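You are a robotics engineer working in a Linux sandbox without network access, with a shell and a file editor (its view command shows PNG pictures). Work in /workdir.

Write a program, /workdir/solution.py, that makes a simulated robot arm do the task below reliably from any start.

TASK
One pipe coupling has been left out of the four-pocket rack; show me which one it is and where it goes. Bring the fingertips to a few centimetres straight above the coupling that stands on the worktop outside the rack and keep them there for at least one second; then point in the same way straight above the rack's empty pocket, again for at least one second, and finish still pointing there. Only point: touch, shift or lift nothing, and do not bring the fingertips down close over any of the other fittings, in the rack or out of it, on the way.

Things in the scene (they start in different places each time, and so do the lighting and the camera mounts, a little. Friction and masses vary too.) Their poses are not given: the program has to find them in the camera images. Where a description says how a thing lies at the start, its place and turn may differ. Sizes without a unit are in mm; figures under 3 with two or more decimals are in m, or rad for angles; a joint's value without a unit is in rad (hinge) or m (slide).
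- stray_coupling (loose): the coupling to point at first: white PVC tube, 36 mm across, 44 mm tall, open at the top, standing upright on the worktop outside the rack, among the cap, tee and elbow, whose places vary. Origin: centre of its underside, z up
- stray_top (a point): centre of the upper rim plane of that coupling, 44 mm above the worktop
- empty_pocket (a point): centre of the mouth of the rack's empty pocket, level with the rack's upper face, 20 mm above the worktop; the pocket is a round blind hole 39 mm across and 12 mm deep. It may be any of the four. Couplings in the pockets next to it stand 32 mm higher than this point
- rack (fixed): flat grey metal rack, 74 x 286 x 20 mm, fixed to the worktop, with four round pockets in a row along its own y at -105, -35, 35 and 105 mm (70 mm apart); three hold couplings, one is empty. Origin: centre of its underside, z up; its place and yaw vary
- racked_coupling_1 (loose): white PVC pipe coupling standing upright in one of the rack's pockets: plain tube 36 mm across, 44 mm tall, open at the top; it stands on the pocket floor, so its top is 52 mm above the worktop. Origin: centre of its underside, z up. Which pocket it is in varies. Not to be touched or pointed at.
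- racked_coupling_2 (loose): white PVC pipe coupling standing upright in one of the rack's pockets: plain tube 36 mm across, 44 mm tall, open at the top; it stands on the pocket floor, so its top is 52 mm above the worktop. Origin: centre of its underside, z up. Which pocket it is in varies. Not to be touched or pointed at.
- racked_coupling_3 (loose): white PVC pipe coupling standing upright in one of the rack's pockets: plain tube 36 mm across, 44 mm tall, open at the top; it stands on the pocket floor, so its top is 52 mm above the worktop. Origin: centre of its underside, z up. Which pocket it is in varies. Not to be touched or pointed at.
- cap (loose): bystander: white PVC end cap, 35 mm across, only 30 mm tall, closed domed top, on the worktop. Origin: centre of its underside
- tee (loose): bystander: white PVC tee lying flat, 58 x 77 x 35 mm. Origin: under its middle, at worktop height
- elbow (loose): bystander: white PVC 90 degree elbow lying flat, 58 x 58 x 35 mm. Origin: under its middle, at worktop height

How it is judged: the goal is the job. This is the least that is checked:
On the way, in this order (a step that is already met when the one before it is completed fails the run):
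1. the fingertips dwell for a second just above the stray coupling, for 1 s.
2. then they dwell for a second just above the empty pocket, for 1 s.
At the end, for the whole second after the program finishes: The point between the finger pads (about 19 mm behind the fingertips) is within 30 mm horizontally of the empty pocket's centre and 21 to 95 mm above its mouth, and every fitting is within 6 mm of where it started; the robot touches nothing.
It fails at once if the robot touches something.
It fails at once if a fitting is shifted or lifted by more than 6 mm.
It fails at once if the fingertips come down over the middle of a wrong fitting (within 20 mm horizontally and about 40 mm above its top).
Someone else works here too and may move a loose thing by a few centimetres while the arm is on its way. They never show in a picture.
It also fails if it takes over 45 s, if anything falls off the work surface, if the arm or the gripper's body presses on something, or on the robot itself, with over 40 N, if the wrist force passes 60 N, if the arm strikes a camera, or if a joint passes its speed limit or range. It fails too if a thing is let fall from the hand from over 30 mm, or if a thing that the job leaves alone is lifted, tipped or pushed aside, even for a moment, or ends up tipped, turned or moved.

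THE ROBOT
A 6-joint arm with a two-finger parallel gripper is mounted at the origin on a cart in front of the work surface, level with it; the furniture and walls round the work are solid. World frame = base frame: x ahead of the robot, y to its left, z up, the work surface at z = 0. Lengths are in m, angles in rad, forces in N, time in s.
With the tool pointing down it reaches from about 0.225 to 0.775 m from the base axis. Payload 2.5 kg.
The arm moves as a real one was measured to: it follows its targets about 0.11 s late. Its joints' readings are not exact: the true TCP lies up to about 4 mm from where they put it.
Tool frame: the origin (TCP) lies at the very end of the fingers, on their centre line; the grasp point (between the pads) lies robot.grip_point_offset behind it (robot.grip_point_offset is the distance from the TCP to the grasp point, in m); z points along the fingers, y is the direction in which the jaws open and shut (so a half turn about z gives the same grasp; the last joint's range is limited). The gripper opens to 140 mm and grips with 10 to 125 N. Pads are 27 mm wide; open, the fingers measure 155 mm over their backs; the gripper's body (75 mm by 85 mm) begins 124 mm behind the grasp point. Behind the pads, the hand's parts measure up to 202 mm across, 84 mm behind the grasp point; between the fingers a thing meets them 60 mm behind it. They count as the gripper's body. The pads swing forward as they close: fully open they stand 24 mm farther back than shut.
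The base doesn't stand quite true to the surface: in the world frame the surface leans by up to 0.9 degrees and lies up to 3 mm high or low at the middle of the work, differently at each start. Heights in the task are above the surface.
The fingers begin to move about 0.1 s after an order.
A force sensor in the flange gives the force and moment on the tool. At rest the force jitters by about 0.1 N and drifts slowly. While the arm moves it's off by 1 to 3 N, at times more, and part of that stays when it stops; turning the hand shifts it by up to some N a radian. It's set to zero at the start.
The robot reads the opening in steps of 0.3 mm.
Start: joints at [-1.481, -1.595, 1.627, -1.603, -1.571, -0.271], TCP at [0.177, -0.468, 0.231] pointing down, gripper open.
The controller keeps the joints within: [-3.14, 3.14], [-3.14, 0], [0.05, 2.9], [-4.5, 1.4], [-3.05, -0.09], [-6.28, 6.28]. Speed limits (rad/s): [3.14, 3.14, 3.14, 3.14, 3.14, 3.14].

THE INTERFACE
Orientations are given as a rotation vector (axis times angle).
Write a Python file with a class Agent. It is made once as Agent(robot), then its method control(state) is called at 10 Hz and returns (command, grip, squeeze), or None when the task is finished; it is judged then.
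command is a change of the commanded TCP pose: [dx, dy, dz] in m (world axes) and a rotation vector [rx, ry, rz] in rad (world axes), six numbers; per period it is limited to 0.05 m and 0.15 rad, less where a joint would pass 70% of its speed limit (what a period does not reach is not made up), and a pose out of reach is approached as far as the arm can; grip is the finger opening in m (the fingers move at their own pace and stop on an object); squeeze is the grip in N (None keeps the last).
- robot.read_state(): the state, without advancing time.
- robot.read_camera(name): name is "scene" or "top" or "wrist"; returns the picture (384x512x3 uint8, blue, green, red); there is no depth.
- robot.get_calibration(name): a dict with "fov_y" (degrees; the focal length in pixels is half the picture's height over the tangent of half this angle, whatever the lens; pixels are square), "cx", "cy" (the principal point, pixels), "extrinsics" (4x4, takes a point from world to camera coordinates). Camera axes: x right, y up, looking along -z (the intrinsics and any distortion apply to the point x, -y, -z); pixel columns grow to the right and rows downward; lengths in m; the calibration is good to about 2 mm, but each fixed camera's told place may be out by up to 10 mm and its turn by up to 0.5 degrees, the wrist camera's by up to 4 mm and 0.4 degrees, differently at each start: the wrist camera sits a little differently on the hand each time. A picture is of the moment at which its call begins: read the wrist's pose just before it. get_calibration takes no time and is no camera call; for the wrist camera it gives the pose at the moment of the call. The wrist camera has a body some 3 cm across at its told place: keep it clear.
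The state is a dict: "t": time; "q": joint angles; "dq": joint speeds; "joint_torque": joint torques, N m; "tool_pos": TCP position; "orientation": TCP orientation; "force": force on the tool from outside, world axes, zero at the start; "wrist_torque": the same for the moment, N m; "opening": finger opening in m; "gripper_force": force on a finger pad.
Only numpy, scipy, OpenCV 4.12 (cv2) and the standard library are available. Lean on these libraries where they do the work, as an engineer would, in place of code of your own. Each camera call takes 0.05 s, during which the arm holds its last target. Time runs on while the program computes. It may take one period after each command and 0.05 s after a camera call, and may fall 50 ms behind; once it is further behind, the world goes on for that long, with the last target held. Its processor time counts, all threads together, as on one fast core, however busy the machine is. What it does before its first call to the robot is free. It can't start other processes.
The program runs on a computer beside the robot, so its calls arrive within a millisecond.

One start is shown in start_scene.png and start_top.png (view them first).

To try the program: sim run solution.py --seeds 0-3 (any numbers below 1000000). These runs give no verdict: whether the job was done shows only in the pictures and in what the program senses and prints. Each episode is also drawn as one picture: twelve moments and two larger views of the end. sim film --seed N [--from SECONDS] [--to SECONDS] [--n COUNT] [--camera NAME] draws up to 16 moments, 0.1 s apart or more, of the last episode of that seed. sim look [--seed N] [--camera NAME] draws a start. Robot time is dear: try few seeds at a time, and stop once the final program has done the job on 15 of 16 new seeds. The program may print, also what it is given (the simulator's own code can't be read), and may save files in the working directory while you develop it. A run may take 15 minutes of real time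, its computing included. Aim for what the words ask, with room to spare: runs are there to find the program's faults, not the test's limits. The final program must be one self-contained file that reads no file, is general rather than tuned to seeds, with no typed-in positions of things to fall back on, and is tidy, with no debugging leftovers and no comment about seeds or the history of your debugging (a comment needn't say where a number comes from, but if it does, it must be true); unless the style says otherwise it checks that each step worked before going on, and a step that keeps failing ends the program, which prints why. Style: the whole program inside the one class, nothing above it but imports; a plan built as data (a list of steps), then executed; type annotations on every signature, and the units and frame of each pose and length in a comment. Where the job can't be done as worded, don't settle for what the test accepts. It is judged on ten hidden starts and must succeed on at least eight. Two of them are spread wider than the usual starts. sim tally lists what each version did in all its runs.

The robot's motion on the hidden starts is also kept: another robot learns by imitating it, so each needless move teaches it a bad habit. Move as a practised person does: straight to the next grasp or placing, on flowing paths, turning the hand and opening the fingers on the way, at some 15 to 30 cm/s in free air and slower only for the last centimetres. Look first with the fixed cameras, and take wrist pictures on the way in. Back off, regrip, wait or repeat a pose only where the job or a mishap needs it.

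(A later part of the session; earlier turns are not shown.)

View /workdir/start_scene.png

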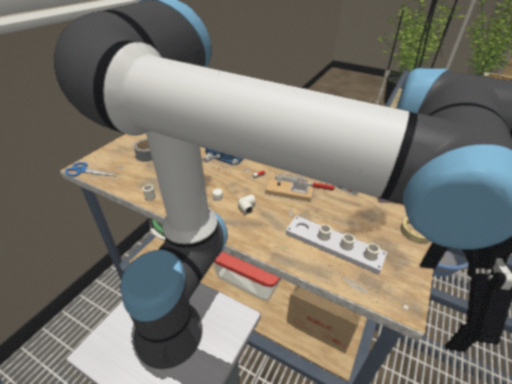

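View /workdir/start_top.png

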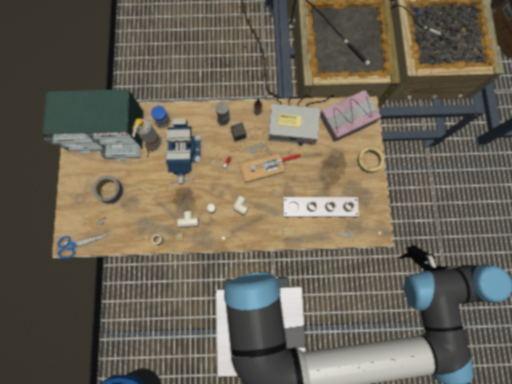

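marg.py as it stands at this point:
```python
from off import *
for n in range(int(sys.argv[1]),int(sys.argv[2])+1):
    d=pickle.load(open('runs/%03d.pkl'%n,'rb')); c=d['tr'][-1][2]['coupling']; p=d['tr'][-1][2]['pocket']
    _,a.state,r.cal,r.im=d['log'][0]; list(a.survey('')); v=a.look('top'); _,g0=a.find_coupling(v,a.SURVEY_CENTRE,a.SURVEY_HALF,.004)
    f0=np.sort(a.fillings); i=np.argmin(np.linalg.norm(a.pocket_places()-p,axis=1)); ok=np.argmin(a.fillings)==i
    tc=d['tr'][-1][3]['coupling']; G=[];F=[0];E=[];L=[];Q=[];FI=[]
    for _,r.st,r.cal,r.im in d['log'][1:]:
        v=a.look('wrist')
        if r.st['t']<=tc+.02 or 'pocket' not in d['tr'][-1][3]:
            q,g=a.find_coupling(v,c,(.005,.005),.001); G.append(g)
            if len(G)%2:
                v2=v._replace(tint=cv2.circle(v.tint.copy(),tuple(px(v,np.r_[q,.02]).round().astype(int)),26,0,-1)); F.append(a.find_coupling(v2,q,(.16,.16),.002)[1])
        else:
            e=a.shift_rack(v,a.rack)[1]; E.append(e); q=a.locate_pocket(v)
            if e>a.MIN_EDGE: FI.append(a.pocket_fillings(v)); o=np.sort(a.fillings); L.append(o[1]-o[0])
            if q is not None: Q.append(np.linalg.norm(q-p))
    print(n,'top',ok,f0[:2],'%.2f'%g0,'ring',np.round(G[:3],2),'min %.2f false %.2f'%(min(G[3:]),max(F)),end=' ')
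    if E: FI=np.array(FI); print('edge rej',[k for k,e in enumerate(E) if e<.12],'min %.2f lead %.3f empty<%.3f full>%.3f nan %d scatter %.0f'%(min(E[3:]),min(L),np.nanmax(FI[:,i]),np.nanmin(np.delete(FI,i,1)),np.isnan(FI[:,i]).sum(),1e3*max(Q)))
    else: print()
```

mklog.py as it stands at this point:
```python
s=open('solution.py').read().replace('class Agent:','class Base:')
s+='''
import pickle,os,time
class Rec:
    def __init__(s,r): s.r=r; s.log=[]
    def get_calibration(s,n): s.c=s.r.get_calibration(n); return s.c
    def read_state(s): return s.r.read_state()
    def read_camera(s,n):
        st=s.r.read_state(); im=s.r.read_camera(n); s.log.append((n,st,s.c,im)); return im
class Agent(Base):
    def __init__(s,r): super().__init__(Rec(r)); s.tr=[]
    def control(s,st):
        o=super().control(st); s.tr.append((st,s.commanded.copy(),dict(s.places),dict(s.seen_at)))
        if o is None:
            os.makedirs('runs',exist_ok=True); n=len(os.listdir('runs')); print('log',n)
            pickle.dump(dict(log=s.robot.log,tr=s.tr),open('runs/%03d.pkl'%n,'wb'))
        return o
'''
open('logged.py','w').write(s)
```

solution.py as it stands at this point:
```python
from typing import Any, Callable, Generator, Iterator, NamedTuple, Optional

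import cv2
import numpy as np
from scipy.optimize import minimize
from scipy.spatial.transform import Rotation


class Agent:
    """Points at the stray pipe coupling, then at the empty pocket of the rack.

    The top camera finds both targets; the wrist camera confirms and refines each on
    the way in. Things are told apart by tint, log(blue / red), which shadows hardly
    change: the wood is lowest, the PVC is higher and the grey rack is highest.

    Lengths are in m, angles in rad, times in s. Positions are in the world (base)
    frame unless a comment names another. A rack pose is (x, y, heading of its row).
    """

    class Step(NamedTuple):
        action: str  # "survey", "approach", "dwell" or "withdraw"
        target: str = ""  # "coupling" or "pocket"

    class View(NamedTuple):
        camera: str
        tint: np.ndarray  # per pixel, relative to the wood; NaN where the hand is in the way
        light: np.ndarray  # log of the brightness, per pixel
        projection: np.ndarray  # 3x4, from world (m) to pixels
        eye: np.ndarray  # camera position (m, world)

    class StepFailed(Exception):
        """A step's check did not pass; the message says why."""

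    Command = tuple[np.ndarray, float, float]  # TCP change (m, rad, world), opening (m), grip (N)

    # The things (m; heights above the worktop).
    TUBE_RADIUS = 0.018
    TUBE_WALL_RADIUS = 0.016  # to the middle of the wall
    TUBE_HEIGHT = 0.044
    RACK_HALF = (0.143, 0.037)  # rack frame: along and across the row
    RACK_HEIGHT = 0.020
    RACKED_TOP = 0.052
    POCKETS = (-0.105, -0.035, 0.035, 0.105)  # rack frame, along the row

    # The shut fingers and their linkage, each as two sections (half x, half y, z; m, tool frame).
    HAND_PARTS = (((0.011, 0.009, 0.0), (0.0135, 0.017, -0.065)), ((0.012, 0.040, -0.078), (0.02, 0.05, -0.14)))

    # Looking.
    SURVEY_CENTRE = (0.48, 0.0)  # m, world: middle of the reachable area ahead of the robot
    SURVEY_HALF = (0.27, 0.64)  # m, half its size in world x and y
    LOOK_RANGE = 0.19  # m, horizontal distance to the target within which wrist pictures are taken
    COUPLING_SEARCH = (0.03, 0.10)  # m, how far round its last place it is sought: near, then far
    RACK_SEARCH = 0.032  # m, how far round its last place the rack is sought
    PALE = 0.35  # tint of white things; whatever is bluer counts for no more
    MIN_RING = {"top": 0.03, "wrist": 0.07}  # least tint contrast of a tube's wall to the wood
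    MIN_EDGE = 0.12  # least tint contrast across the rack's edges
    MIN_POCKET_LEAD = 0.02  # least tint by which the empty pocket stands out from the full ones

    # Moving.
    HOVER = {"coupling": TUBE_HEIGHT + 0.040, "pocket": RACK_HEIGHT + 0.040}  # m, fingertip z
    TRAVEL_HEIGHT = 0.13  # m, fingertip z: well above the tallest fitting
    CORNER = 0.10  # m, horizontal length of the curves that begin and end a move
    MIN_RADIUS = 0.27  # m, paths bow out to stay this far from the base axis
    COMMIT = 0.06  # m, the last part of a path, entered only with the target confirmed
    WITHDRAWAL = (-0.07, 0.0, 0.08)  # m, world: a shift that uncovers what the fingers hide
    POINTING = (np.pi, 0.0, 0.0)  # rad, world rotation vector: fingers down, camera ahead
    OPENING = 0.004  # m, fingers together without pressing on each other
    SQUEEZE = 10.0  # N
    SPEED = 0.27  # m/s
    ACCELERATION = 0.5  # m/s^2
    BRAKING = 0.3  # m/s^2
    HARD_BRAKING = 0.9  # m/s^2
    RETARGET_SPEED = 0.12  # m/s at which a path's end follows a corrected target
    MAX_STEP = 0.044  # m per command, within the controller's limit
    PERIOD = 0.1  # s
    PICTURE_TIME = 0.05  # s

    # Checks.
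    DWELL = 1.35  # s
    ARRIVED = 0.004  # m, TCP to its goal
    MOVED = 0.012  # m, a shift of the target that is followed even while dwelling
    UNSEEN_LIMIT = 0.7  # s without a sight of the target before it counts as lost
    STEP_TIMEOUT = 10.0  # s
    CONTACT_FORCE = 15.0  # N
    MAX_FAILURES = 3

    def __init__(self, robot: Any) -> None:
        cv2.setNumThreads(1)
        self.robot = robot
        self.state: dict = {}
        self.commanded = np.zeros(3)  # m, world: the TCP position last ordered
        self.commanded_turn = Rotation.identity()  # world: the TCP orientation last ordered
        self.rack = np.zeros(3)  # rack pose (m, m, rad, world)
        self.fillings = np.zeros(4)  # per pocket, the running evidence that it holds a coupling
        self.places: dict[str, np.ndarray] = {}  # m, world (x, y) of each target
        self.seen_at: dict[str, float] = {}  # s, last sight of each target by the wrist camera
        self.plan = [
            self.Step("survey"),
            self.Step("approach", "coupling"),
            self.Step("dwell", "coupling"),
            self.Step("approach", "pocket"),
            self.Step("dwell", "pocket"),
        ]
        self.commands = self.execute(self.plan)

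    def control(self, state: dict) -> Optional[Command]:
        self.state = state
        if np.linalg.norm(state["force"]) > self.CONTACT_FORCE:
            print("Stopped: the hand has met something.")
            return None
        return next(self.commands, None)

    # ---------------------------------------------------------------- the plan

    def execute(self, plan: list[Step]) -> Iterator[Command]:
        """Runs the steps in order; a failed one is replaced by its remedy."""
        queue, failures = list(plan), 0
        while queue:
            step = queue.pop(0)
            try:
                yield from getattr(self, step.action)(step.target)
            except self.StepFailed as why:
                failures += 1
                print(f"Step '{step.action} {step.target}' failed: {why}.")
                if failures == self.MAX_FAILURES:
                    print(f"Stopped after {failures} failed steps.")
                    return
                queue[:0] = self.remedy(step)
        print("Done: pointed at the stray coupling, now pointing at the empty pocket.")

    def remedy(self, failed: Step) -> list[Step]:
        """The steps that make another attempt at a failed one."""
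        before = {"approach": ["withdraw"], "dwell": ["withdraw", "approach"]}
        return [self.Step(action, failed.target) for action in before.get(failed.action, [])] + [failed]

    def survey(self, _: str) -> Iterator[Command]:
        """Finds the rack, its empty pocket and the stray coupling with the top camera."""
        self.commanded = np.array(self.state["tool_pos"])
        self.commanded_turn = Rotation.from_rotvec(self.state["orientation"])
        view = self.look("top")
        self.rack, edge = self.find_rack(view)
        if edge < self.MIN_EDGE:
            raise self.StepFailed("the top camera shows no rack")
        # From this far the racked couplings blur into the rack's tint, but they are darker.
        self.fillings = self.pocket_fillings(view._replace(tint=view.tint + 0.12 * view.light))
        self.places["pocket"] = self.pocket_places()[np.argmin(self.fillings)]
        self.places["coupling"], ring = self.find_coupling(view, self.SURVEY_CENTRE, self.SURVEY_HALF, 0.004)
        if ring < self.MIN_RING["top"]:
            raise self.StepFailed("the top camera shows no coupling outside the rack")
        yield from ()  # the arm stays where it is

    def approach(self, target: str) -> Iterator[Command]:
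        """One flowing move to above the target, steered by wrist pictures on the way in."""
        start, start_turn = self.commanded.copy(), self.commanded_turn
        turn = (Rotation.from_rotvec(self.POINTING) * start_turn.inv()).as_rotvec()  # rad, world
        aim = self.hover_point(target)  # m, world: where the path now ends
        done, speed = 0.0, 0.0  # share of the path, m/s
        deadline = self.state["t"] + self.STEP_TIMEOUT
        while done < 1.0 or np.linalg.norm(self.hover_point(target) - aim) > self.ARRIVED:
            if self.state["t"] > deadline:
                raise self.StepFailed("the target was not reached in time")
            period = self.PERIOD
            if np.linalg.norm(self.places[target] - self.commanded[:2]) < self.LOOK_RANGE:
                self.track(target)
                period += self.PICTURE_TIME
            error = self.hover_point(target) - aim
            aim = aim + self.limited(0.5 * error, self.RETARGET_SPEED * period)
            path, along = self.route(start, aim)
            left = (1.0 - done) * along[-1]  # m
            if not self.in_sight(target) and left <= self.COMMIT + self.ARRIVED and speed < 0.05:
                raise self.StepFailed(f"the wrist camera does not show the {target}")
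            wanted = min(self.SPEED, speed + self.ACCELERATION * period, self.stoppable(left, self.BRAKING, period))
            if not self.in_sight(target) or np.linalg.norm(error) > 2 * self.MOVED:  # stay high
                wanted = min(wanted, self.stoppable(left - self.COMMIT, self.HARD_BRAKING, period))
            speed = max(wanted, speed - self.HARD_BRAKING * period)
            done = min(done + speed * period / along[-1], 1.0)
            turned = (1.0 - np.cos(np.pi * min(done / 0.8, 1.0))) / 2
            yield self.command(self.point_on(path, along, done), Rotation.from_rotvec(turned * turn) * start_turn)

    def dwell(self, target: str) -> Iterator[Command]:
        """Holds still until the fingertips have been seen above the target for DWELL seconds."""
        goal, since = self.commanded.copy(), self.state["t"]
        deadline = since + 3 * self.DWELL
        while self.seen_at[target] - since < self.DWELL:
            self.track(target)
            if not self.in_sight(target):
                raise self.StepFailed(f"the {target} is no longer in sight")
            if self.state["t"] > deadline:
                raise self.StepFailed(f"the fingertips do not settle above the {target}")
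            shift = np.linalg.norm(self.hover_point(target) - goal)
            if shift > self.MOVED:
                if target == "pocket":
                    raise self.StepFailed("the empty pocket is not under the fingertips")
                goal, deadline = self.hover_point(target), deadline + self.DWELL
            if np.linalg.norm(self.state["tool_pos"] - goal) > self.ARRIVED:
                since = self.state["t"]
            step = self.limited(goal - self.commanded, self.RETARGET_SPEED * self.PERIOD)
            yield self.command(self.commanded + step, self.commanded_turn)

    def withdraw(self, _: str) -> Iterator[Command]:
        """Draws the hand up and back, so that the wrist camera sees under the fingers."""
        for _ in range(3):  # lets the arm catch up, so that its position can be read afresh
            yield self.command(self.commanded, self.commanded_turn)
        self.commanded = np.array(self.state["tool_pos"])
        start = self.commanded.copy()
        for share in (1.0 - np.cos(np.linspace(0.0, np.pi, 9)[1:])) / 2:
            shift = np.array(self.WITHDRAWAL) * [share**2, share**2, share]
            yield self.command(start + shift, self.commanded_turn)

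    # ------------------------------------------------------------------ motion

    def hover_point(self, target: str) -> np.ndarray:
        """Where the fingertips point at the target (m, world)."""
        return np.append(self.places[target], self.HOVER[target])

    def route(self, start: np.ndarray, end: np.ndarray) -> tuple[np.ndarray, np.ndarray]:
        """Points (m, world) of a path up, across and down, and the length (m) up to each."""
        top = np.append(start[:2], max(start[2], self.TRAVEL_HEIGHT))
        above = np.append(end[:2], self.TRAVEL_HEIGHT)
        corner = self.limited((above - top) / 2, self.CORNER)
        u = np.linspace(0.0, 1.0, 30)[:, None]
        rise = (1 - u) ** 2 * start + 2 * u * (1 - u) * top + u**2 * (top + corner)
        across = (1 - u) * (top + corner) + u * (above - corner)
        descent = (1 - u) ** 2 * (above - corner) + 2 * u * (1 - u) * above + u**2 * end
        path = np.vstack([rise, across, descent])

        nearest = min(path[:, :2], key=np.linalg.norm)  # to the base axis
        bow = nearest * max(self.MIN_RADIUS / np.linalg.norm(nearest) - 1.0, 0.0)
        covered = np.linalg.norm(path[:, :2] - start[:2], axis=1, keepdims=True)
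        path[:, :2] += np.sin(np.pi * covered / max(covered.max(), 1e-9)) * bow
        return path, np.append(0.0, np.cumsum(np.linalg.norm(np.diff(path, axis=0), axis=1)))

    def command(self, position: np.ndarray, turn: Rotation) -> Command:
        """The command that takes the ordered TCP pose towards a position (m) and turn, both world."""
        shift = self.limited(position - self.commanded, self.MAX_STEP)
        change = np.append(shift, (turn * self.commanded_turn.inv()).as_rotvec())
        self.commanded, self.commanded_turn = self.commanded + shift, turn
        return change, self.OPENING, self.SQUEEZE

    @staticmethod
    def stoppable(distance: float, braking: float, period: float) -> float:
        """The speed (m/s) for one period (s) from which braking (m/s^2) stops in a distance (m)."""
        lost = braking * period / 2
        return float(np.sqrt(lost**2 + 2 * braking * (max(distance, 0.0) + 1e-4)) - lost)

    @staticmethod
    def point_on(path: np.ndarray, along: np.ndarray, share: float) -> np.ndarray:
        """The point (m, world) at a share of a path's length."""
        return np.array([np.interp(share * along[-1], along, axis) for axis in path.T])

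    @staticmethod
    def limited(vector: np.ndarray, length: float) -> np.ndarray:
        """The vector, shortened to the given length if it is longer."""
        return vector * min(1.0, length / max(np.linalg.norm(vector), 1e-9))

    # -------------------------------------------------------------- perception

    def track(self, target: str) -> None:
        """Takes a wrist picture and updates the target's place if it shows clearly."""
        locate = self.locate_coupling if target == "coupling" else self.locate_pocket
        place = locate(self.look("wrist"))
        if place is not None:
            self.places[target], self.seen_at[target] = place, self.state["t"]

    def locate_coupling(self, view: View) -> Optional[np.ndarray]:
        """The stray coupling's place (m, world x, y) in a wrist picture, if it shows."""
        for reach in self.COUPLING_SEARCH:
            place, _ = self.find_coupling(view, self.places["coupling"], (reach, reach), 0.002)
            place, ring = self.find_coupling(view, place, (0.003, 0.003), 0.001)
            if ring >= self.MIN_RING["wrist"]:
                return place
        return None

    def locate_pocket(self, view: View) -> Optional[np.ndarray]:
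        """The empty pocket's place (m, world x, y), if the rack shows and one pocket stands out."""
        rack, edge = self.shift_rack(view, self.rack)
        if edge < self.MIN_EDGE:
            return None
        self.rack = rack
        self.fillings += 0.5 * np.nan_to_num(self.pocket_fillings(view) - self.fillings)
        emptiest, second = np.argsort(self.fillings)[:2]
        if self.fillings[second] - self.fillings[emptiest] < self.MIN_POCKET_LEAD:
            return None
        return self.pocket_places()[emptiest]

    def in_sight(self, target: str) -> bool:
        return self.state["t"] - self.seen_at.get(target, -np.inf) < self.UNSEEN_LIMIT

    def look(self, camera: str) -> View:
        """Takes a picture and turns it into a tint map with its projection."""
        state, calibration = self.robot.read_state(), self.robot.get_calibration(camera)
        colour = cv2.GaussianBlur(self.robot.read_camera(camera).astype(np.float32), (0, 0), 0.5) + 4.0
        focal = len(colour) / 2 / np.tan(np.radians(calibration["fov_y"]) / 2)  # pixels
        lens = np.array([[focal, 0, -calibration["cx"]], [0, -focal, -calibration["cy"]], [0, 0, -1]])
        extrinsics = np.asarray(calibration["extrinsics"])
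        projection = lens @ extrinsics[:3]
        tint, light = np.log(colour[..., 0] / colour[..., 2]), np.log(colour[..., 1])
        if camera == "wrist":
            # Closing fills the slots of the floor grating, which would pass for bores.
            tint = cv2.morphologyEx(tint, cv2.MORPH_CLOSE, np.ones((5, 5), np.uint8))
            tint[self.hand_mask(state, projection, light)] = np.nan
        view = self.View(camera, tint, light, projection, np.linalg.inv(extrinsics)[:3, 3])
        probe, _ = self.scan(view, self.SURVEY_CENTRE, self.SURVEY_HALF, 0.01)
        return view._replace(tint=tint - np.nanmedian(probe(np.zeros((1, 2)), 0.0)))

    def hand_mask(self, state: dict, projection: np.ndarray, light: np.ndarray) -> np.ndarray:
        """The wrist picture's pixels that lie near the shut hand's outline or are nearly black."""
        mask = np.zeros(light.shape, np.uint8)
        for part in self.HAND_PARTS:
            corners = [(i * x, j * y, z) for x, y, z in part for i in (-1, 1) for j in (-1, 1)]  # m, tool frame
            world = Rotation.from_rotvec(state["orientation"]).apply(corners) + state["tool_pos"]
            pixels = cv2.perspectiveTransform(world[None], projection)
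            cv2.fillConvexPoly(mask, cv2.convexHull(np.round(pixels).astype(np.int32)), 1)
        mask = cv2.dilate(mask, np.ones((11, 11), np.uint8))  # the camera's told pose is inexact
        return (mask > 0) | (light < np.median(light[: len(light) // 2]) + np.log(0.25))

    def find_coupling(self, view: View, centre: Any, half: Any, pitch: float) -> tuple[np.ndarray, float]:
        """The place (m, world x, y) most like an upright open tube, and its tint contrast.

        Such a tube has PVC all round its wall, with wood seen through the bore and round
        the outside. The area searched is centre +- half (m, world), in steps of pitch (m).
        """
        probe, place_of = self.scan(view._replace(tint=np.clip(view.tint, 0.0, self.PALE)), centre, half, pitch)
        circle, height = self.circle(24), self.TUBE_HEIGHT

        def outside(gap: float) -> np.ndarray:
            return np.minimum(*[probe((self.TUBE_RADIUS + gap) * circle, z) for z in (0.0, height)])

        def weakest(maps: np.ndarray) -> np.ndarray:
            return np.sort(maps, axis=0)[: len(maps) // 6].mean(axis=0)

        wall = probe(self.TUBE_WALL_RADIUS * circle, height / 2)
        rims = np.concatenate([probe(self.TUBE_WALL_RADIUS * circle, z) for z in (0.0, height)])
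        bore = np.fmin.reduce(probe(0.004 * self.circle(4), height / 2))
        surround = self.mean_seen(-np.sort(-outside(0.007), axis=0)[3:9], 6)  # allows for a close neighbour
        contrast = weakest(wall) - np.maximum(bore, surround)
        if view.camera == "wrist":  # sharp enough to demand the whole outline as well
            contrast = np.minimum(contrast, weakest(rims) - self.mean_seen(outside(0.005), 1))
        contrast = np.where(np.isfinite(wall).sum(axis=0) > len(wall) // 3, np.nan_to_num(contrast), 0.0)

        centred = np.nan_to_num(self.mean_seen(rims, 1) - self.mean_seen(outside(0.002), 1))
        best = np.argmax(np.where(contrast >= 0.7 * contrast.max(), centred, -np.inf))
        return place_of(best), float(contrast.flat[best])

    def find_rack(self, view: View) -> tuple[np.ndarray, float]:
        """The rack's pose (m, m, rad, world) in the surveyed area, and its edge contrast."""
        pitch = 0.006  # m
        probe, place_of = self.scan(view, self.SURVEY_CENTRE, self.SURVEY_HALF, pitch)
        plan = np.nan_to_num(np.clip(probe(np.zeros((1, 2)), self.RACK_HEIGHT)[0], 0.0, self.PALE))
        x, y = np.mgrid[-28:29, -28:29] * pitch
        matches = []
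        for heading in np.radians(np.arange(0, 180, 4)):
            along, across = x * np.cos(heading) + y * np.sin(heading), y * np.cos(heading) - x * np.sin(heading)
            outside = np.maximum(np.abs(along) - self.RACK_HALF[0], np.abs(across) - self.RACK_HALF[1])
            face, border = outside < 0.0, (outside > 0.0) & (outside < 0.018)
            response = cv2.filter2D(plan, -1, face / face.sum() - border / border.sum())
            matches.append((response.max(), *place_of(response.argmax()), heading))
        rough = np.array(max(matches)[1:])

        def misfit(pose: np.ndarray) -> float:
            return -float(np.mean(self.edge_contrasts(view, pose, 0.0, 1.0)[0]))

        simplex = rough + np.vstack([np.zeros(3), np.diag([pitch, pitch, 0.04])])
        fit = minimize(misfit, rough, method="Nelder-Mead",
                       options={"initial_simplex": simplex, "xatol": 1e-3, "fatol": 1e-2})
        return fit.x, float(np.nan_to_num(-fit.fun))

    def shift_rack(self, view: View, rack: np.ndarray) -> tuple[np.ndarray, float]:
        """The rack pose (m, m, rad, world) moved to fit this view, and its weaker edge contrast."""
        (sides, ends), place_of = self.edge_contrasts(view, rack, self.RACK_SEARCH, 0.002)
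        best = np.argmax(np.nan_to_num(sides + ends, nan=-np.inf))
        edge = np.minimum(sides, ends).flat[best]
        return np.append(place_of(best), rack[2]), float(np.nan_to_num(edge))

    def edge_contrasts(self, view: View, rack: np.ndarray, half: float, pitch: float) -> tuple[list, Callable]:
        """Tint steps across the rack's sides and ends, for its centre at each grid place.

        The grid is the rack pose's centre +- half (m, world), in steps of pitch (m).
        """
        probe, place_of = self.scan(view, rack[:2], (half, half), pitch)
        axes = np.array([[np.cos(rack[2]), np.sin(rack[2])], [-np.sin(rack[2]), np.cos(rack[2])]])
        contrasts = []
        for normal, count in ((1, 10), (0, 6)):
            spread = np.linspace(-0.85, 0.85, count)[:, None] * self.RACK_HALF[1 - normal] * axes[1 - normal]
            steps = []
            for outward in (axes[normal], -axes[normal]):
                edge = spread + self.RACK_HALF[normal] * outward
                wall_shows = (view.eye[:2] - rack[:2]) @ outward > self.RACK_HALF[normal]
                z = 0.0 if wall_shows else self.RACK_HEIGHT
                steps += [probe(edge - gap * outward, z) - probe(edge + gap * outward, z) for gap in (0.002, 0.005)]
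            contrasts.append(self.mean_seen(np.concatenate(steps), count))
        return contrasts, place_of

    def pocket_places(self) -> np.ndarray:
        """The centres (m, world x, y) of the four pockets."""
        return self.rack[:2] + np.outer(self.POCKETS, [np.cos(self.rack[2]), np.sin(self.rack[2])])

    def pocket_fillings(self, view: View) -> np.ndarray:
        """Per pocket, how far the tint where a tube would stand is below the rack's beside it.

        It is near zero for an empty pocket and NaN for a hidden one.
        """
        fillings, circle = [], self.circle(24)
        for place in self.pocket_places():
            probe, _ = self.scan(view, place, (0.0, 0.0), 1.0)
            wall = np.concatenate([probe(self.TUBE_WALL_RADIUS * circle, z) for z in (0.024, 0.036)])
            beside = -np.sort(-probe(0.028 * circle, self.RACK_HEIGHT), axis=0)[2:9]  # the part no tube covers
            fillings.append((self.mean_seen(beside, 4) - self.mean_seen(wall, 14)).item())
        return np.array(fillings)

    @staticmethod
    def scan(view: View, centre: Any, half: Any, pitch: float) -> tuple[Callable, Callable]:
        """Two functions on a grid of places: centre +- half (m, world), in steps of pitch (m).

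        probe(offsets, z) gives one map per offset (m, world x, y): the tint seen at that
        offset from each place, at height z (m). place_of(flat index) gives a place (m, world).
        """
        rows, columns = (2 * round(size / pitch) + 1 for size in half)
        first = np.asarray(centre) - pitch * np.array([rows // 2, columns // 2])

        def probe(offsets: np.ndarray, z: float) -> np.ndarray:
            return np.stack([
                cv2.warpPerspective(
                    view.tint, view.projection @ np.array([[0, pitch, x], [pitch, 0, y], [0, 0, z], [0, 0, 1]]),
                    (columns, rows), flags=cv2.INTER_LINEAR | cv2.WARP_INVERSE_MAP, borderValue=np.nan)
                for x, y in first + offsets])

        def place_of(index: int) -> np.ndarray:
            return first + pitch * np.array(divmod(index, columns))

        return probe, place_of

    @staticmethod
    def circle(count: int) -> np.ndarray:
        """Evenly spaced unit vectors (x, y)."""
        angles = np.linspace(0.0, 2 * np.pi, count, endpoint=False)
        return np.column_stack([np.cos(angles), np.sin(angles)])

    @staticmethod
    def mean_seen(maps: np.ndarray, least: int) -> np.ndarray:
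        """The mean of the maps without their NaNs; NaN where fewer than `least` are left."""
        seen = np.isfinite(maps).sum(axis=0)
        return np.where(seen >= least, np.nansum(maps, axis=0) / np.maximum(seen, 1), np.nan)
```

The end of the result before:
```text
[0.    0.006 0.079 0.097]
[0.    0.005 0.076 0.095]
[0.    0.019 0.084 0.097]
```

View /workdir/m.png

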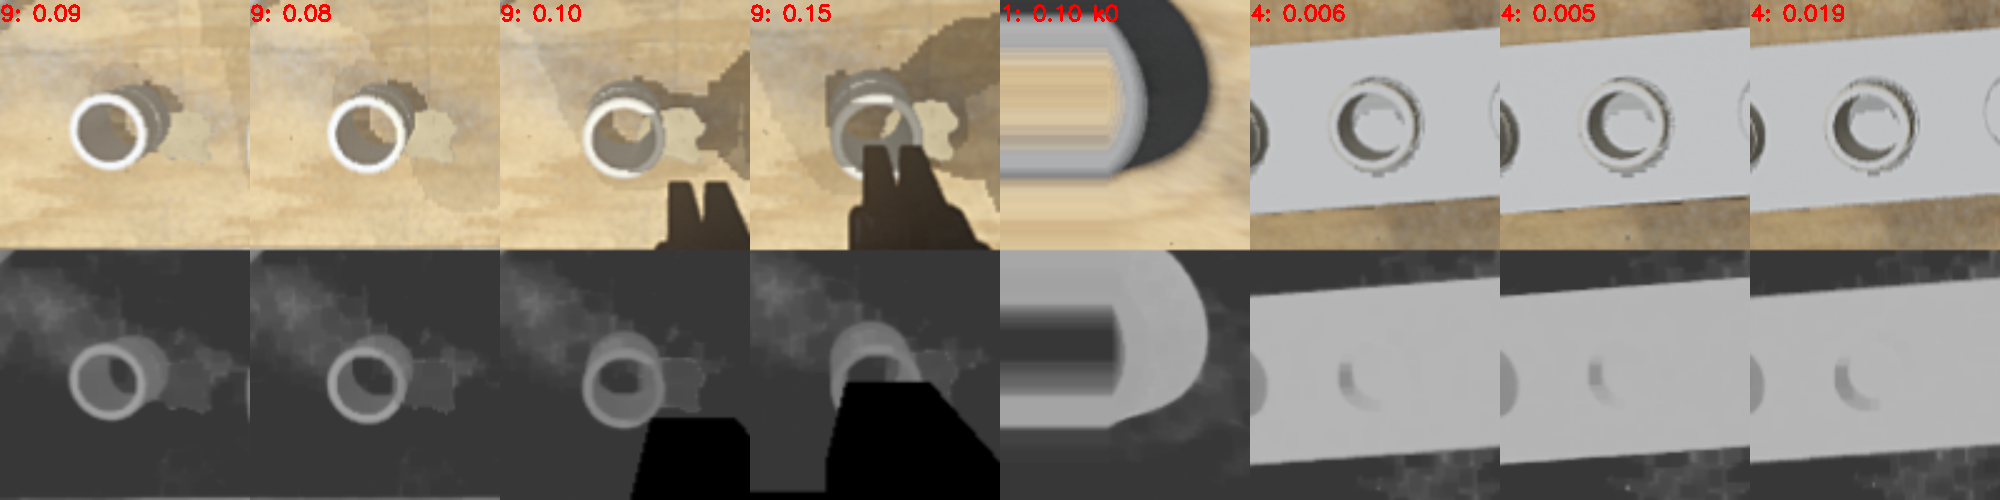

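```bash
cd /workdir; python3 - <<'E'
s=open('solution.py').read()
def rep(a,b):
    global s
    assert s.count(a)==1,a
    s=s.replace(a,b)
rep('''            # Closing fills the slots of the floor grating, which would pass for bores.
            tint = cv2.morphologyEx(tint, cv2.MORPH_CLOSE, np.ones((5, 5), np.uint8))
''','')
i=s.index("        for reach in self.COUPLING_SEARCH"); j=s.index("    def locate_pocket")
s=s[:i]+'''        # Closing fills the slots of the floor grating, which would pass for bores.
        closed = cv2.morphologyEx(np.nan_to_num(view.tint), cv2.MORPH_CLOSE, np.ones((5, 5), np.uint8))
        view = view._replace(tint=np.where(np.isnan(view.tint), view.tint, closed))

        def best_within(reach: float) -> tuple[np.ndarray, float]:
            rough, _ = self.find_coupling(view, self.places["coupling"], (reach, reach), 0.002)
            return self.find_coupling(view, rough, (0.003, 0.003), 0.001)

        near, near_ring = best_within(self.NEAR_SEARCH)
        if near_ring < self.CLEAR_RING:
            far, far_ring = best_within(self.FAR_SEARCH)
            if far_ring >= self.CLEAR_RING and self.in_look_range(far):
                return far
        return near if near_ring >= self.MIN_RING else None

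'''+s[j:]
rep('''    def in_sight(''','''    def in_look_range(self, place: np.ndarray) -> bool:
        """Whether the wrist camera sees a place (m, world x, y) steeply enough."""
        return bool(np.linalg.norm(place - self.commanded[:2]) < self.LOOK_RANGE)

    def in_sight(''')
rep('''if np.linalg.norm(self.places[target] - self.commanded[:2]) < self.LOOK_RANGE:''','''if self.in_look_range(self.places[target]):''')
rep('self.MIN_RING["top"]','self.MIN_RING')
i=s.index("    COUPLING_SEARCH ="); j=s.index("    PALE =")
s=s[:i]+'''    NEAR_SEARCH = 0.032  # m, how far round its last place a thing is sought
    FAR_SEARCH = 0.10  # m, the same for a coupling that may have been moved
'''+s[j:]
s=s.replace("self.RACK_SEARCH","self.NEAR_SEARCH")
i=s.index("    MIN_RING ="); j=s.index("    MIN_EDGE =")
s=s[:i]+'''    MIN_RING = 0.035  # least tint contrast of a tube's wall to the wood
    CLEAR_RING = 0.07  # the contrast that is believed even away from the expected place
'''+s[j:]
rep('''        return self.state["t"] - self.seen_at.get''','''        """Whether the wrist camera has shown the target lately."""
        return self.state["t"] - self.seen_at.get''')
rep('''-> View:
        """Takes a picture''','''-> View:
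        """Takes a picture''')
open('solution.py','w').write(s)
s=open('marg.py').read()
s=s.replace("            q,g=a.find_coupling(v,c,(.005","            v=v._replace(tint=np.where(np.isnan(v.tint),v.tint,cv2.morphologyEx(np.nan_to_num(v.tint),3,np.ones((5,5),np.uint8))))\n            q,g=a.find_coupling(v,c,(.005")
open('marg.py','w').write(s)
E
python3 marg.py 0 14; python3 mklog.py; sed -i "s/n=len(os.listdir('runs'))/n=len(os.listdir('runs'))/" mklog.py; cat solution.py
```

```text
0 top True [0.031 0.102] 0.09 ring [0.02 0.18 0.17] min 0.16 false 0.12 edge rej [] min 0.26 lead 0.070 empty<0.008 full>0.073 nan 0 scatter 2
1 top True [0.007 0.04 ] 0.17 ring [0.14 0.16 0.15] min 0.15 false 0.10 edge rej [0, 1] min 0.28 lead 0.038 empty<0.003 full>0.073 nan 0 scatter 3
2 top True [0.011 0.145] 0.17 ring [0.17 0.17 0.17] min 0.17 false 0.11 edge rej [] min 0.31 lead 0.111 empty<0.007 full>0.107 nan 0 scatter 3
3 top True [0.01  0.124] 0.14 ring [-0.26  0.19  0.21] min 0.20 false 0.08 edge rej [] min 0.27 lead 0.116 empty<0.006 full>0.110 nan 0 scatter 4
4 top True [0.014 0.081] 0.18 ring [ 0.   -0.28  0.14] min 0.20 false 0.02 edge rej [] min 0.32 lead 0.041 empty<0.003 full>0.009 nan 0 scatter 2
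5 top True [0.023 0.094] 0.21 ring [0.12 0.12 0.16] min 0.14 false 0.05 edge rej [] min 0.27 lead 0.055 empty<0.018 full>0.066 nan 0 scatter 2
6 top True [0.012 0.079] 0.19 ring [0.02 0.21 0.22] min 0.00 false 0.01 edge rej [] min 0.29 lead 0.074 empty<0.019 full>0.086 nan 0 scatter 0
7 top True [0.014 0.147] 0.12 ring [0.07 0.2  0.21] min 0.21 false 0.03 edge rej [] min 0.20 lead 0.080 empty<0.002 full>0.077 nan 0 scatter 8
8 top True [0.021 0.086] 0.20 ring [0.01 0.23 0.2 ] min 0.21 false 0.02 edge rej [] min 0.36 lead 0.074 empty<0.006 full>0.081 nan 0 scatter 3
9 top True [0.002 0.036] 0.15 ring [0.08 0.09 0.08] min 0.08 false 0.09 edge rej [] min 0.21 lead 0.036 empty<0.006 full>0.062 nan 0 scatter 4
10 top True [0.02  0.135] 0.15 ring [0.04 0.15 0.16] min 0.16 false 0.05 edge rej [] min 0.28 lead 0.110 empty<0.006 full>0.106 nan 0 scatter 3
11 top True [0.002 0.097] 0.17 ring [0.11 0.21 0.2 ] min 0.21 false 0.10 edge rej [] min 0.25 lead 0.083 empty<0.004 full>0.078 nan 0 scatter 4
12 top True [0.008 0.113] 0.12 ring [-0.16  0.16  0.16] min 0.15 false 0.09 
13 top True [0.023 0.094] 0.23 ring [0.16 0.24 0.26] min 0.25 false 0.01 edge rej [] min 0.28 lead 0.089 empty<0.020 full>0.101 nan 0 scatter 4
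14 top True [-0.001  0.043] 0.10 ring [0.1  0.17 0.17] min 0.18 false 0.02 edge rej [] min 0.33 lead 0.055 empty<0.003 full>0.092 nan 0 scatter 3
from typing import Any, Callable, Generator, Iterator, NamedTuple, Optional

import cv2
import numpy as np
from scipy.optimize import minimize
from scipy.spatial.transform import Rotation


class Agent:
    """Points at the stray pipe coupling, then at the empty pocket of the rack.

    The top camera finds both targets; the wrist camera confirms and refines each on
    the way in. Things are told apart by tint, log(blue / red), which shadows hardly
    change: the wood is lowest, the PVC is higher and the grey rack is highest.

    Lengths are in m, angles in rad, times in s. Positions are in the world (base)
    frame unless a comment names another. A rack pose is (x, y, heading of its row).
    """

    class Step(NamedTuple):
        action: str  # "survey", "approach", "dwell" or "withdraw"
        target: str = ""  # "coupling" or "pocket"

    class View(NamedTuple):
        camera: str
        tint: np.ndarray  # per pixel, relative to the wood; NaN where the hand is in the way
        light: np.ndarray  # log of the brightness, per pixel
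        projection: np.ndarray  # 3x4, from world (m) to pixels
        eye: np.ndarray  # camera position (m, world)

    class StepFailed(Exception):
        """A step's check did not pass; the message says why."""

    Command = tuple[np.ndarray, float, float]  # TCP change (m, rad, world), opening (m), grip (N)

    # The things (m; heights above the worktop).
    TUBE_RADIUS = 0.018
    TUBE_WALL_RADIUS = 0.016  # to the middle of the wall
    TUBE_HEIGHT = 0.044
    RACK_HALF = (0.143, 0.037)  # rack frame: along and across the row
    RACK_HEIGHT = 0.020
    RACKED_TOP = 0.052
    POCKETS = (-0.105, -0.035, 0.035, 0.105)  # rack frame, along the row

    # The shut fingers and their linkage, each as two sections (half x, half y, z; m, tool frame).
    HAND_PARTS = (((0.011, 0.009, 0.0), (0.0135, 0.017, -0.065)), ((0.012, 0.040, -0.078), (0.02, 0.05, -0.14)))

    # Looking.
    SURVEY_CENTRE = (0.48, 0.0)  # m, world: middle of the reachable area ahead of the robot
    SURVEY_HALF = (0.27, 0.64)  # m, half its size in world x and y
    LOOK_RANGE = 0.19  # m, horizontal distance to the target within which wrist pictures are taken
    NEAR_SEARCH = 0.032  # m, how far round its last place a thing is sought
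    FAR_SEARCH = 0.10  # m, the same for a coupling that may have been moved
    PALE = 0.35  # tint of white things; whatever is bluer counts for no more
    MIN_RING = 0.035  # least tint contrast of a tube's wall to the wood
    CLEAR_RING = 0.07  # the contrast that is believed even away from the expected place
    MIN_EDGE = 0.12  # least tint contrast across the rack's edges
    MIN_POCKET_LEAD = 0.02  # least tint by which the empty pocket stands out from the full ones

    # Moving.
    HOVER = {"coupling": TUBE_HEIGHT + 0.040, "pocket": RACK_HEIGHT + 0.040}  # m, fingertip z
    TRAVEL_HEIGHT = 0.13  # m, fingertip z: well above the tallest fitting
    CORNER = 0.10  # m, horizontal length of the curves that begin and end a move
    MIN_RADIUS = 0.27  # m, paths bow out to stay this far from the base axis
    COMMIT = 0.06  # m, the last part of a path, entered only with the target confirmed
    WITHDRAWAL = (-0.07, 0.0, 0.08)  # m, world: a shift that uncovers what the fingers hide
    POINTING = (np.pi, 0.0, 0.0)  # rad, world rotation vector: fingers down, camera ahead
    OPENING = 0.004  # m, fingers together without pressing on each other
    SQUEEZE = 10.0  # N
    SPEED = 0.27  # m/s
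    ACCELERATION = 0.5  # m/s^2
    BRAKING = 0.3  # m/s^2
    HARD_BRAKING = 0.9  # m/s^2
    RETARGET_SPEED = 0.12  # m/s at which a path's end follows a corrected target
    MAX_STEP = 0.044  # m per command, within the controller's limit
    PERIOD = 0.1  # s
    PICTURE_TIME = 0.05  # s

    # Checks.
    DWELL = 1.35  # s
    ARRIVED = 0.004  # m, TCP to its goal
    MOVED = 0.012  # m, a shift of the target that is followed even while dwelling
    UNSEEN_LIMIT = 0.7  # s without a sight of the target before it counts as lost
    STEP_TIMEOUT = 10.0  # s
    CONTACT_FORCE = 15.0  # N
    MAX_FAILURES = 3

    def __init__(self, robot: Any) -> None:
        cv2.setNumThreads(1)
        self.robot = robot
        self.state: dict = {}
        self.commanded = np.zeros(3)  # m, world: the TCP position last ordered
        self.commanded_turn = Rotation.identity()  # world: the TCP orientation last ordered
        self.rack = np.zeros(3)  # rack pose (m, m, rad, world)
        self.fillings = np.zeros(4)  # per pocket, the running evidence that it holds a coupling
        self.places: dict[str, np.ndarray] = {}  # m, world (x, y) of each target
        self.seen_at: dict[str, float] = {}  # s, last sight of each target by the wrist camera
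        self.plan = [
            self.Step("survey"),
            self.Step("approach", "coupling"),
            self.Step("dwell", "coupling"),
            self.Step("approach", "pocket"),
            self.Step("dwell", "pocket"),
        ]
        self.commands = self.execute(self.plan)

    def control(self, state: dict) -> Optional[Command]:
        self.state = state
        if np.linalg.norm(state["force"]) > self.CONTACT_FORCE:
            print("Stopped: the hand has met something.")
            return None
        return next(self.commands, None)

    # ---------------------------------------------------------------- the plan

    def execute(self, plan: list[Step]) -> Iterator[Command]:
        """Runs the steps in order; a failed one is replaced by its remedy."""
        queue, failures = list(plan), 0
        while queue:
            step = queue.pop(0)
            try:
                yield from getattr(self, step.action)(step.target)
            except self.StepFailed as why:
                failures += 1
                print(f"Step '{step.action} {step.target}' failed: {why}.")
                if failures == self.MAX_FAILURES:
                    print(f"Stopped after {failures} failed steps.")
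                    return
                queue[:0] = self.remedy(step)
        print("Done: pointed at the stray coupling, now pointing at the empty pocket.")

    def remedy(self, failed: Step) -> list[Step]:
        """The steps that make another attempt at a failed one."""
        before = {"approach": ["withdraw"], "dwell": ["withdraw", "approach"]}
        return [self.Step(action, failed.target) for action in before.get(failed.action, [])] + [failed]

    def survey(self, _: str) -> Iterator[Command]:
        """Finds the rack, its empty pocket and the stray coupling with the top camera."""
        self.commanded = np.array(self.state["tool_pos"])
        self.commanded_turn = Rotation.from_rotvec(self.state["orientation"])
        view = self.look("top")
        self.rack, edge = self.find_rack(view)
        if edge < self.MIN_EDGE:
            raise self.StepFailed("the top camera shows no rack")
        # From this far the racked couplings blur into the rack's tint, but they are darker.
        self.fillings = self.pocket_fillings(view._replace(tint=view.tint + 0.12 * view.light))
        self.places["pocket"] = self.pocket_places()[np.argmin(self.fillings)]
        self.places["coupling"], ring = self.find_coupling(view, self.SURVEY_CENTRE, self.SURVEY_HALF, 0.004)
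        if ring < self.MIN_RING:
            raise self.StepFailed("the top camera shows no coupling outside the rack")
        yield from ()  # the arm stays where it is

    def approach(self, target: str) -> Iterator[Command]:
        """One flowing move to above the target, steered by wrist pictures on the way in."""
        start, start_turn = self.commanded.copy(), self.commanded_turn
        turn = (Rotation.from_rotvec(self.POINTING) * start_turn.inv()).as_rotvec()  # rad, world
        aim = self.hover_point(target)  # m, world: where the path now ends
        done, speed = 0.0, 0.0  # share of the path, m/s
        deadline = self.state["t"] + self.STEP_TIMEOUT
        while done < 1.0 or np.linalg.norm(self.hover_point(target) - aim) > self.ARRIVED:
            if self.state["t"] > deadline:
                raise self.StepFailed("the target was not reached in time")
            period = self.PERIOD
            if self.in_look_range(self.places[target]):
                self.track(target)
                period += self.PICTURE_TIME
            error = self.hover_point(target) - aim
            aim = aim + self.limited(0.5 * error, self.RETARGET_SPEED * period)
            path, along = self.route(start, aim)
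            left = (1.0 - done) * along[-1]  # m
            if not self.in_sight(target) and left <= self.COMMIT + self.ARRIVED and speed < 0.05:
                raise self.StepFailed(f"the wrist camera does not show the {target}")
            wanted = min(self.SPEED, speed + self.ACCELERATION * period, self.stoppable(left, self.BRAKING, period))
            if not self.in_sight(target) or np.linalg.norm(error) > 2 * self.MOVED:  # stay high
                wanted = min(wanted, self.stoppable(left - self.COMMIT, self.HARD_BRAKING, period))
            speed = max(wanted, speed - self.HARD_BRAKING * period)
            done = min(done + speed * period / along[-1], 1.0)
            turned = (1.0 - np.cos(np.pi * min(done / 0.8, 1.0))) / 2
            yield self.command(self.point_on(path, along, done), Rotation.from_rotvec(turned * turn) * start_turn)

    def dwell(self, target: str) -> Iterator[Command]:
        """Holds still until the fingertips have been seen above the target for DWELL seconds."""
        goal, since = self.commanded.copy(), self.state["t"]
        deadline = since + 3 * self.DWELL
        while self.seen_at[target] - since < self.DWELL:
            self.track(target)
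            if not self.in_sight(target):
                raise self.StepFailed(f"the {target} is no longer in sight")
            if self.state["t"] > deadline:
                raise self.StepFailed(f"the fingertips do not settle above the {target}")
            shift = np.linalg.norm(self.hover_point(target) - goal)
            if shift > self.MOVED:
                if target == "pocket":
                    raise self.StepFailed("the empty pocket is not under the fingertips")
                goal, deadline = self.hover_point(target), deadline + self.DWELL
            if np.linalg.norm(self.state["tool_pos"] - goal) > self.ARRIVED:
                since = self.state["t"]
            step = self.limited(goal - self.commanded, self.RETARGET_SPEED * self.PERIOD)
            yield self.command(self.commanded + step, self.commanded_turn)

    def withdraw(self, _: str) -> Iterator[Command]:
        """Draws the hand up and back, so that the wrist camera sees under the fingers."""
        for _ in range(3):  # lets the arm catch up, so that its position can be read afresh
            yield self.command(self.commanded, self.commanded_turn)
        self.commanded = np.array(self.state["tool_pos"])
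        start = self.commanded.copy()
        for share in (1.0 - np.cos(np.linspace(0.0, np.pi, 9)[1:])) / 2:
            shift = np.array(self.WITHDRAWAL) * [share**2, share**2, share]
            yield self.command(start + shift, self.commanded_turn)

    # ------------------------------------------------------------------ motion

    def hover_point(self, target: str) -> np.ndarray:
        """Where the fingertips point at the target (m, world)."""
        return np.append(self.places[target], self.HOVER[target])

    def route(self, start: np.ndarray, end: np.ndarray) -> tuple[np.ndarray, np.ndarray]:
        """Points (m, world) of a path up, across and down, and the length (m) up to each."""
        top = np.append(start[:2], max(start[2], self.TRAVEL_HEIGHT))
        above = np.append(end[:2], self.TRAVEL_HEIGHT)
        corner = self.limited((above - top) / 2, self.CORNER)
        u = np.linspace(0.0, 1.0, 30)[:, None]
        rise = (1 - u) ** 2 * start + 2 * u * (1 - u) * top + u**2 * (top + corner)
        across = (1 - u) * (top + corner) + u * (above - corner)
        descent = (1 - u) ** 2 * (above - corner) + 2 * u * (1 - u) * above + u**2 * end
        path = np.vstack([rise, across, descent])

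        nearest = min(path[:, :2], key=np.linalg.norm)  # to the base axis
        bow = nearest * max(self.MIN_RADIUS / np.linalg.norm(nearest) - 1.0, 0.0)
        covered = np.linalg.norm(path[:, :2] - start[:2], axis=1, keepdims=True)
        path[:, :2] += np.sin(np.pi * covered / max(covered.max(), 1e-9)) * bow
        return path, np.append(0.0, np.cumsum(np.linalg.norm(np.diff(path, axis=0), axis=1)))

    def command(self, position: np.ndarray, turn: Rotation) -> Command:
        """The command that takes the ordered TCP pose towards a position (m) and turn, both world."""
        shift = self.limited(position - self.commanded, self.MAX_STEP)
        change = np.append(shift, (turn * self.commanded_turn.inv()).as_rotvec())
        self.commanded, self.commanded_turn = self.commanded + shift, turn
        return change, self.OPENING, self.SQUEEZE

    @staticmethod
    def stoppable(distance: float, braking: float, period: float) -> float:
        """The speed (m/s) for one period (s) from which braking (m/s^2) stops in a distance (m)."""
        lost = braking * period / 2
        return float(np.sqrt(lost**2 + 2 * braking * (max(distance, 0.0) + 1e-4)) - lost)

    @staticmethod
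    def point_on(path: np.ndarray, along: np.ndarray, share: float) -> np.ndarray:
        """The point (m, world) at a share of a path's length."""
        return np.array([np.interp(share * along[-1], along, axis) for axis in path.T])

    @staticmethod
    def limited(vector: np.ndarray, length: float) -> np.ndarray:
        """The vector, shortened to the given length if it is longer."""
        return vector * min(1.0, length / max(np.linalg.norm(vector), 1e-9))

    # -------------------------------------------------------------- perception

    def track(self, target: str) -> None:
        """Takes a wrist picture and updates the target's place if it shows clearly."""
        locate = self.locate_coupling if target == "coupling" else self.locate_pocket
        place = locate(self.look("wrist"))
        if place is not None:
            self.places[target], self.seen_at[target] = place, self.state["t"]

    def locate_coupling(self, view: View) -> Optional[np.ndarray]:
        """The stray coupling's place (m, world x, y) in a wrist picture, if it shows."""
        # Closing fills the slots of the floor grating, which would pass for bores.
        closed = cv2.morphologyEx(np.nan_to_num(view.tint), cv2.MORPH_CLOSE, np.ones((5, 5), np.uint8))
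        view = view._replace(tint=np.where(np.isnan(view.tint), view.tint, closed))

        def best_within(reach: float) -> tuple[np.ndarray, float]:
            rough, _ = self.find_coupling(view, self.places["coupling"], (reach, reach), 0.002)
            return self.find_coupling(view, rough, (0.003, 0.003), 0.001)

        near, near_ring = best_within(self.NEAR_SEARCH)
        if near_ring < self.CLEAR_RING:
            far, far_ring = best_within(self.FAR_SEARCH)
            if far_ring >= self.CLEAR_RING and self.in_look_range(far):
                return far
        return near if near_ring >= self.MIN_RING else None

    def locate_pocket(self, view: View) -> Optional[np.ndarray]:
        """The empty pocket's place (m, world x, y), if the rack shows and one pocket stands out."""
        rack, edge = self.shift_rack(view, self.rack)
        if edge < self.MIN_EDGE:
            return None
        self.rack = rack
        self.fillings += 0.5 * np.nan_to_num(self.pocket_fillings(view) - self.fillings)
        emptiest, second = np.argsort(self.fillings)[:2]
        if self.fillings[second] - self.fillings[emptiest] < self.MIN_POCKET_LEAD:
            return None
        return self.pocket_places()[emptiest]

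    def in_look_range(self, place: np.ndarray) -> bool:
        """Whether the wrist camera sees a place (m, world x, y) steeply enough."""
        return bool(np.linalg.norm(place - self.commanded[:2]) < self.LOOK_RANGE)

    def in_sight(self, target: str) -> bool:
        """Whether the wrist camera has shown the target lately."""
        return self.state["t"] - self.seen_at.get(target, -np.inf) < self.UNSEEN_LIMIT

    def look(self, camera: str) -> View:
        """Takes a picture and turns it into a tint map with its projection."""
        state, calibration = self.robot.read_state(), self.robot.get_calibration(camera)
        colour = cv2.GaussianBlur(self.robot.read_camera(camera).astype(np.float32), (0, 0), 0.5) + 4.0
        focal = len(colour) / 2 / np.tan(np.radians(calibration["fov_y"]) / 2)  # pixels
        lens = np.array([[focal, 0, -calibration["cx"]], [0, -focal, -calibration["cy"]], [0, 0, -1]])
        extrinsics = np.asarray(calibration["extrinsics"])
        projection = lens @ extrinsics[:3]
        tint, light = np.log(colour[..., 0] / colour[..., 2]), np.log(colour[..., 1])
        if camera == "wrist":
            tint[self.hand_mask(state, projection, light)] = np.nan
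        view = self.View(camera, tint, light, projection, np.linalg.inv(extrinsics)[:3, 3])
        probe, _ = self.scan(view, self.SURVEY_CENTRE, self.SURVEY_HALF, 0.01)
        return view._replace(tint=tint - np.nanmedian(probe(np.zeros((1, 2)), 0.0)))

    def hand_mask(self, state: dict, projection: np.ndarray, light: np.ndarray) -> np.ndarray:
        """The wrist picture's pixels that lie near the shut hand's outline or are nearly black."""
        mask = np.zeros(light.shape, np.uint8)
        for part in self.HAND_PARTS:
            corners = [(i * x, j * y, z) for x, y, z in part for i in (-1, 1) for j in (-1, 1)]  # m, tool frame
            world = Rotation.from_rotvec(state["orientation"]).apply(corners) + state["tool_pos"]
            pixels = cv2.perspectiveTransform(world[None], projection)
            cv2.fillConvexPoly(mask, cv2.convexHull(np.round(pixels).astype(np.int32)), 1)
        mask = cv2.dilate(mask, np.ones((11, 11), np.uint8))  # the camera's told pose is inexact
        return (mask > 0) | (light < np.median(light[: len(light) // 2]) + np.log(0.25))

    def find_coupling(self, view: View, centre: Any, half: Any, pitch: float) -> tuple[np.ndarray, float]:
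        """The place (m, world x, y) most like an upright open tube, and its tint contrast.

        Such a tube has PVC all round its wall, with wood seen through the bore and round
        the outside. The area searched is centre +- half (m, world), in steps of pitch (m).
        """
        probe, place_of = self.scan(view._replace(tint=np.clip(view.tint, 0.0, self.PALE)), centre, half, pitch)
        circle, height = self.circle(24), self.TUBE_HEIGHT

        def outside(gap: float) -> np.ndarray:
            return np.minimum(*[probe((self.TUBE_RADIUS + gap) * circle, z) for z in (0.0, height)])

        def weakest(maps: np.ndarray) -> np.ndarray:
            return np.sort(maps, axis=0)[: len(maps) // 6].mean(axis=0)

        wall = probe(self.TUBE_WALL_RADIUS * circle, height / 2)
        rims = np.concatenate([probe(self.TUBE_WALL_RADIUS * circle, z) for z in (0.0, height)])
        bore = np.fmin.reduce(probe(0.004 * self.circle(4), height / 2))
        surround = self.mean_seen(-np.sort(-outside(0.007), axis=0)[3:9], 6)  # allows for a close neighbour
        contrast = weakest(wall) - np.maximum(bore, surround)
        if view.camera == "wrist":  # sharp enough to demand the whole outline as well
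            contrast = np.minimum(contrast, weakest(rims) - self.mean_seen(outside(0.005), 1))
        contrast = np.where(np.isfinite(wall).sum(axis=0) > len(wall) // 3, np.nan_to_num(contrast), 0.0)

        centred = np.nan_to_num(self.mean_seen(rims, 1) - self.mean_seen(outside(0.002), 1))
        best = np.argmax(np.where(contrast >= 0.7 * contrast.max(), centred, -np.inf))
        return place_of(best), float(contrast.flat[best])

    def find_rack(self, view: View) -> tuple[np.ndarray, float]:
        """The rack's pose (m, m, rad, world) in the surveyed area, and its edge contrast."""
        pitch = 0.006  # m
        probe, place_of = self.scan(view, self.SURVEY_CENTRE, self.SURVEY_HALF, pitch)
        plan = np.nan_to_num(np.clip(probe(np.zeros((1, 2)), self.RACK_HEIGHT)[0], 0.0, self.PALE))
        x, y = np.mgrid[-28:29, -28:29] * pitch
        matches = []
        for heading in np.radians(np.arange(0, 180, 4)):
            along, across = x * np.cos(heading) + y * np.sin(heading), y * np.cos(heading) - x * np.sin(heading)
            outside = np.maximum(np.abs(along) - self.RACK_HALF[0], np.abs(across) - self.RACK_HALF[1])
            face, border = outside < 0.0, (outside > 0.0) & (outside < 0.018)
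            response = cv2.filter2D(plan, -1, face / face.sum() - border / border.sum())
            matches.append((response.max(), *place_of(response.argmax()), heading))
        rough = np.array(max(matches)[1:])

        def misfit(pose: np.ndarray) -> float:
            return -float(np.mean(self.edge_contrasts(view, pose, 0.0, 1.0)[0]))

        simplex = rough + np.vstack([np.zeros(3), np.diag([pitch, pitch, 0.04])])
        fit = minimize(misfit, rough, method="Nelder-Mead",
                       options={"initial_simplex": simplex, "xatol": 1e-3, "fatol": 1e-2})
        return fit.x, float(np.nan_to_num(-fit.fun))

    def shift_rack(self, view: View, rack: np.ndarray) -> tuple[np.ndarray, float]:
        """The rack pose (m, m, rad, world) moved to fit this view, and its weaker edge contrast."""
        (sides, ends), place_of = self.edge_contrasts(view, rack, self.NEAR_SEARCH, 0.002)
        best = np.argmax(np.nan_to_num(sides + ends, nan=-np.inf))
        edge = np.minimum(sides, ends).flat[best]
        return np.append(place_of(best), rack[2]), float(np.nan_to_num(edge))

    def edge_contrasts(self, view: View, rack: np.ndarray, half: float, pitch: float) -> tuple[list, Callable]:
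        """Tint steps across the rack's sides and ends, for its centre at each grid place.

        The grid is the rack pose's centre +- half (m, world), in steps of pitch (m).
        """
        probe, place_of = self.scan(view, rack[:2], (half, half), pitch)
        axes = np.array([[np.cos(rack[2]), np.sin(rack[2])], [-np.sin(rack[2]), np.cos(rack[2])]])
        contrasts = []
        for normal, count in ((1, 10), (0, 6)):
            spread = np.linspace(-0.85, 0.85, count)[:, None] * self.RACK_HALF[1 - normal] * axes[1 - normal]
            steps = []
            for outward in (axes[normal], -axes[normal]):
                edge = spread + self.RACK_HALF[normal] * outward
                wall_shows = (view.eye[:2] - rack[:2]) @ outward > self.RACK_HALF[normal]
                z = 0.0 if wall_shows else self.RACK_HEIGHT
                steps += [probe(edge - gap * outward, z) - probe(edge + gap * outward, z) for gap in (0.002, 0.005)]
            contrasts.append(self.mean_seen(np.concatenate(steps), count))
        return contrasts, place_of

    def pocket_places(self) -> np.ndarray:
        """The centres (m, world x, y) of the four pockets."""
        return self.rack[:2] + np.outer(self.POCKETS, [np.cos(self.rack[2]), np.sin(self.rack[2])])

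    def pocket_fillings(self, view: View) -> np.ndarray:
        """Per pocket, how far the tint where a tube would stand is below the rack's beside it.

        It is near zero for an empty pocket and NaN for a hidden one.
        """
        fillings, circle = [], self.circle(24)
        for place in self.pocket_places():
            probe, _ = self.scan(view, place, (0.0, 0.0), 1.0)
            wall = np.concatenate([probe(self.TUBE_WALL_RADIUS * circle, z) for z in (0.024, 0.036)])
            beside = -np.sort(-probe(0.028 * circle, self.RACK_HEIGHT), axis=0)[2:9]  # the part no tube covers
            fillings.append((self.mean_seen(beside, 4) - self.mean_seen(wall, 14)).item())
        return np.array(fillings)

    @staticmethod
    def scan(view: View, centre: Any, half: Any, pitch: float) -> tuple[Callable, Callable]:
        """Two functions on a grid of places: centre +- half (m, world), in steps of pitch (m).

        probe(offsets, z) gives one map per offset (m, world x, y): the tint seen at that
        offset from each place, at height z (m). place_of(flat index) gives a place (m, world).
        """
        rows, columns = (2 * round(size / pitch) + 1 for size in half)
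        first = np.asarray(centre) - pitch * np.array([rows // 2, columns // 2])

        def probe(offsets: np.ndarray, z: float) -> np.ndarray:
            return np.stack([
                cv2.warpPerspective(
                    view.tint, view.projection @ np.array([[0, pitch, x], [pitch, 0, y], [0, 0, z], [0, 0, 1]]),
                    (columns, rows), flags=cv2.INTER_LINEAR | cv2.WARP_INVERSE_MAP, borderValue=np.nan)
                for x, y in first + offsets])

        def place_of(index: int) -> np.ndarray:
            return first + pitch * np.array(divmod(index, columns))

        return probe, place_of

    @staticmethod
    def circle(count: int) -> np.ndarray:
        """Evenly spaced unit vectors (x, y)."""
        angles = np.linspace(0.0, 2 * np.pi, count, endpoint=False)
        return np.column_stack([np.cos(angles), np.sin(angles)])

    @staticmethod
    def mean_seen(maps: np.ndarray, least: int) -> np.ndarray:
        """The mean of the maps without their NaNs; NaN where fewer than `least` are left."""
        seen = np.isfinite(maps).sum(axis=0)
        return np.where(seen >= least, np.nansum(maps, axis=0) / np.maximum(seen, 1), np.nan)
```

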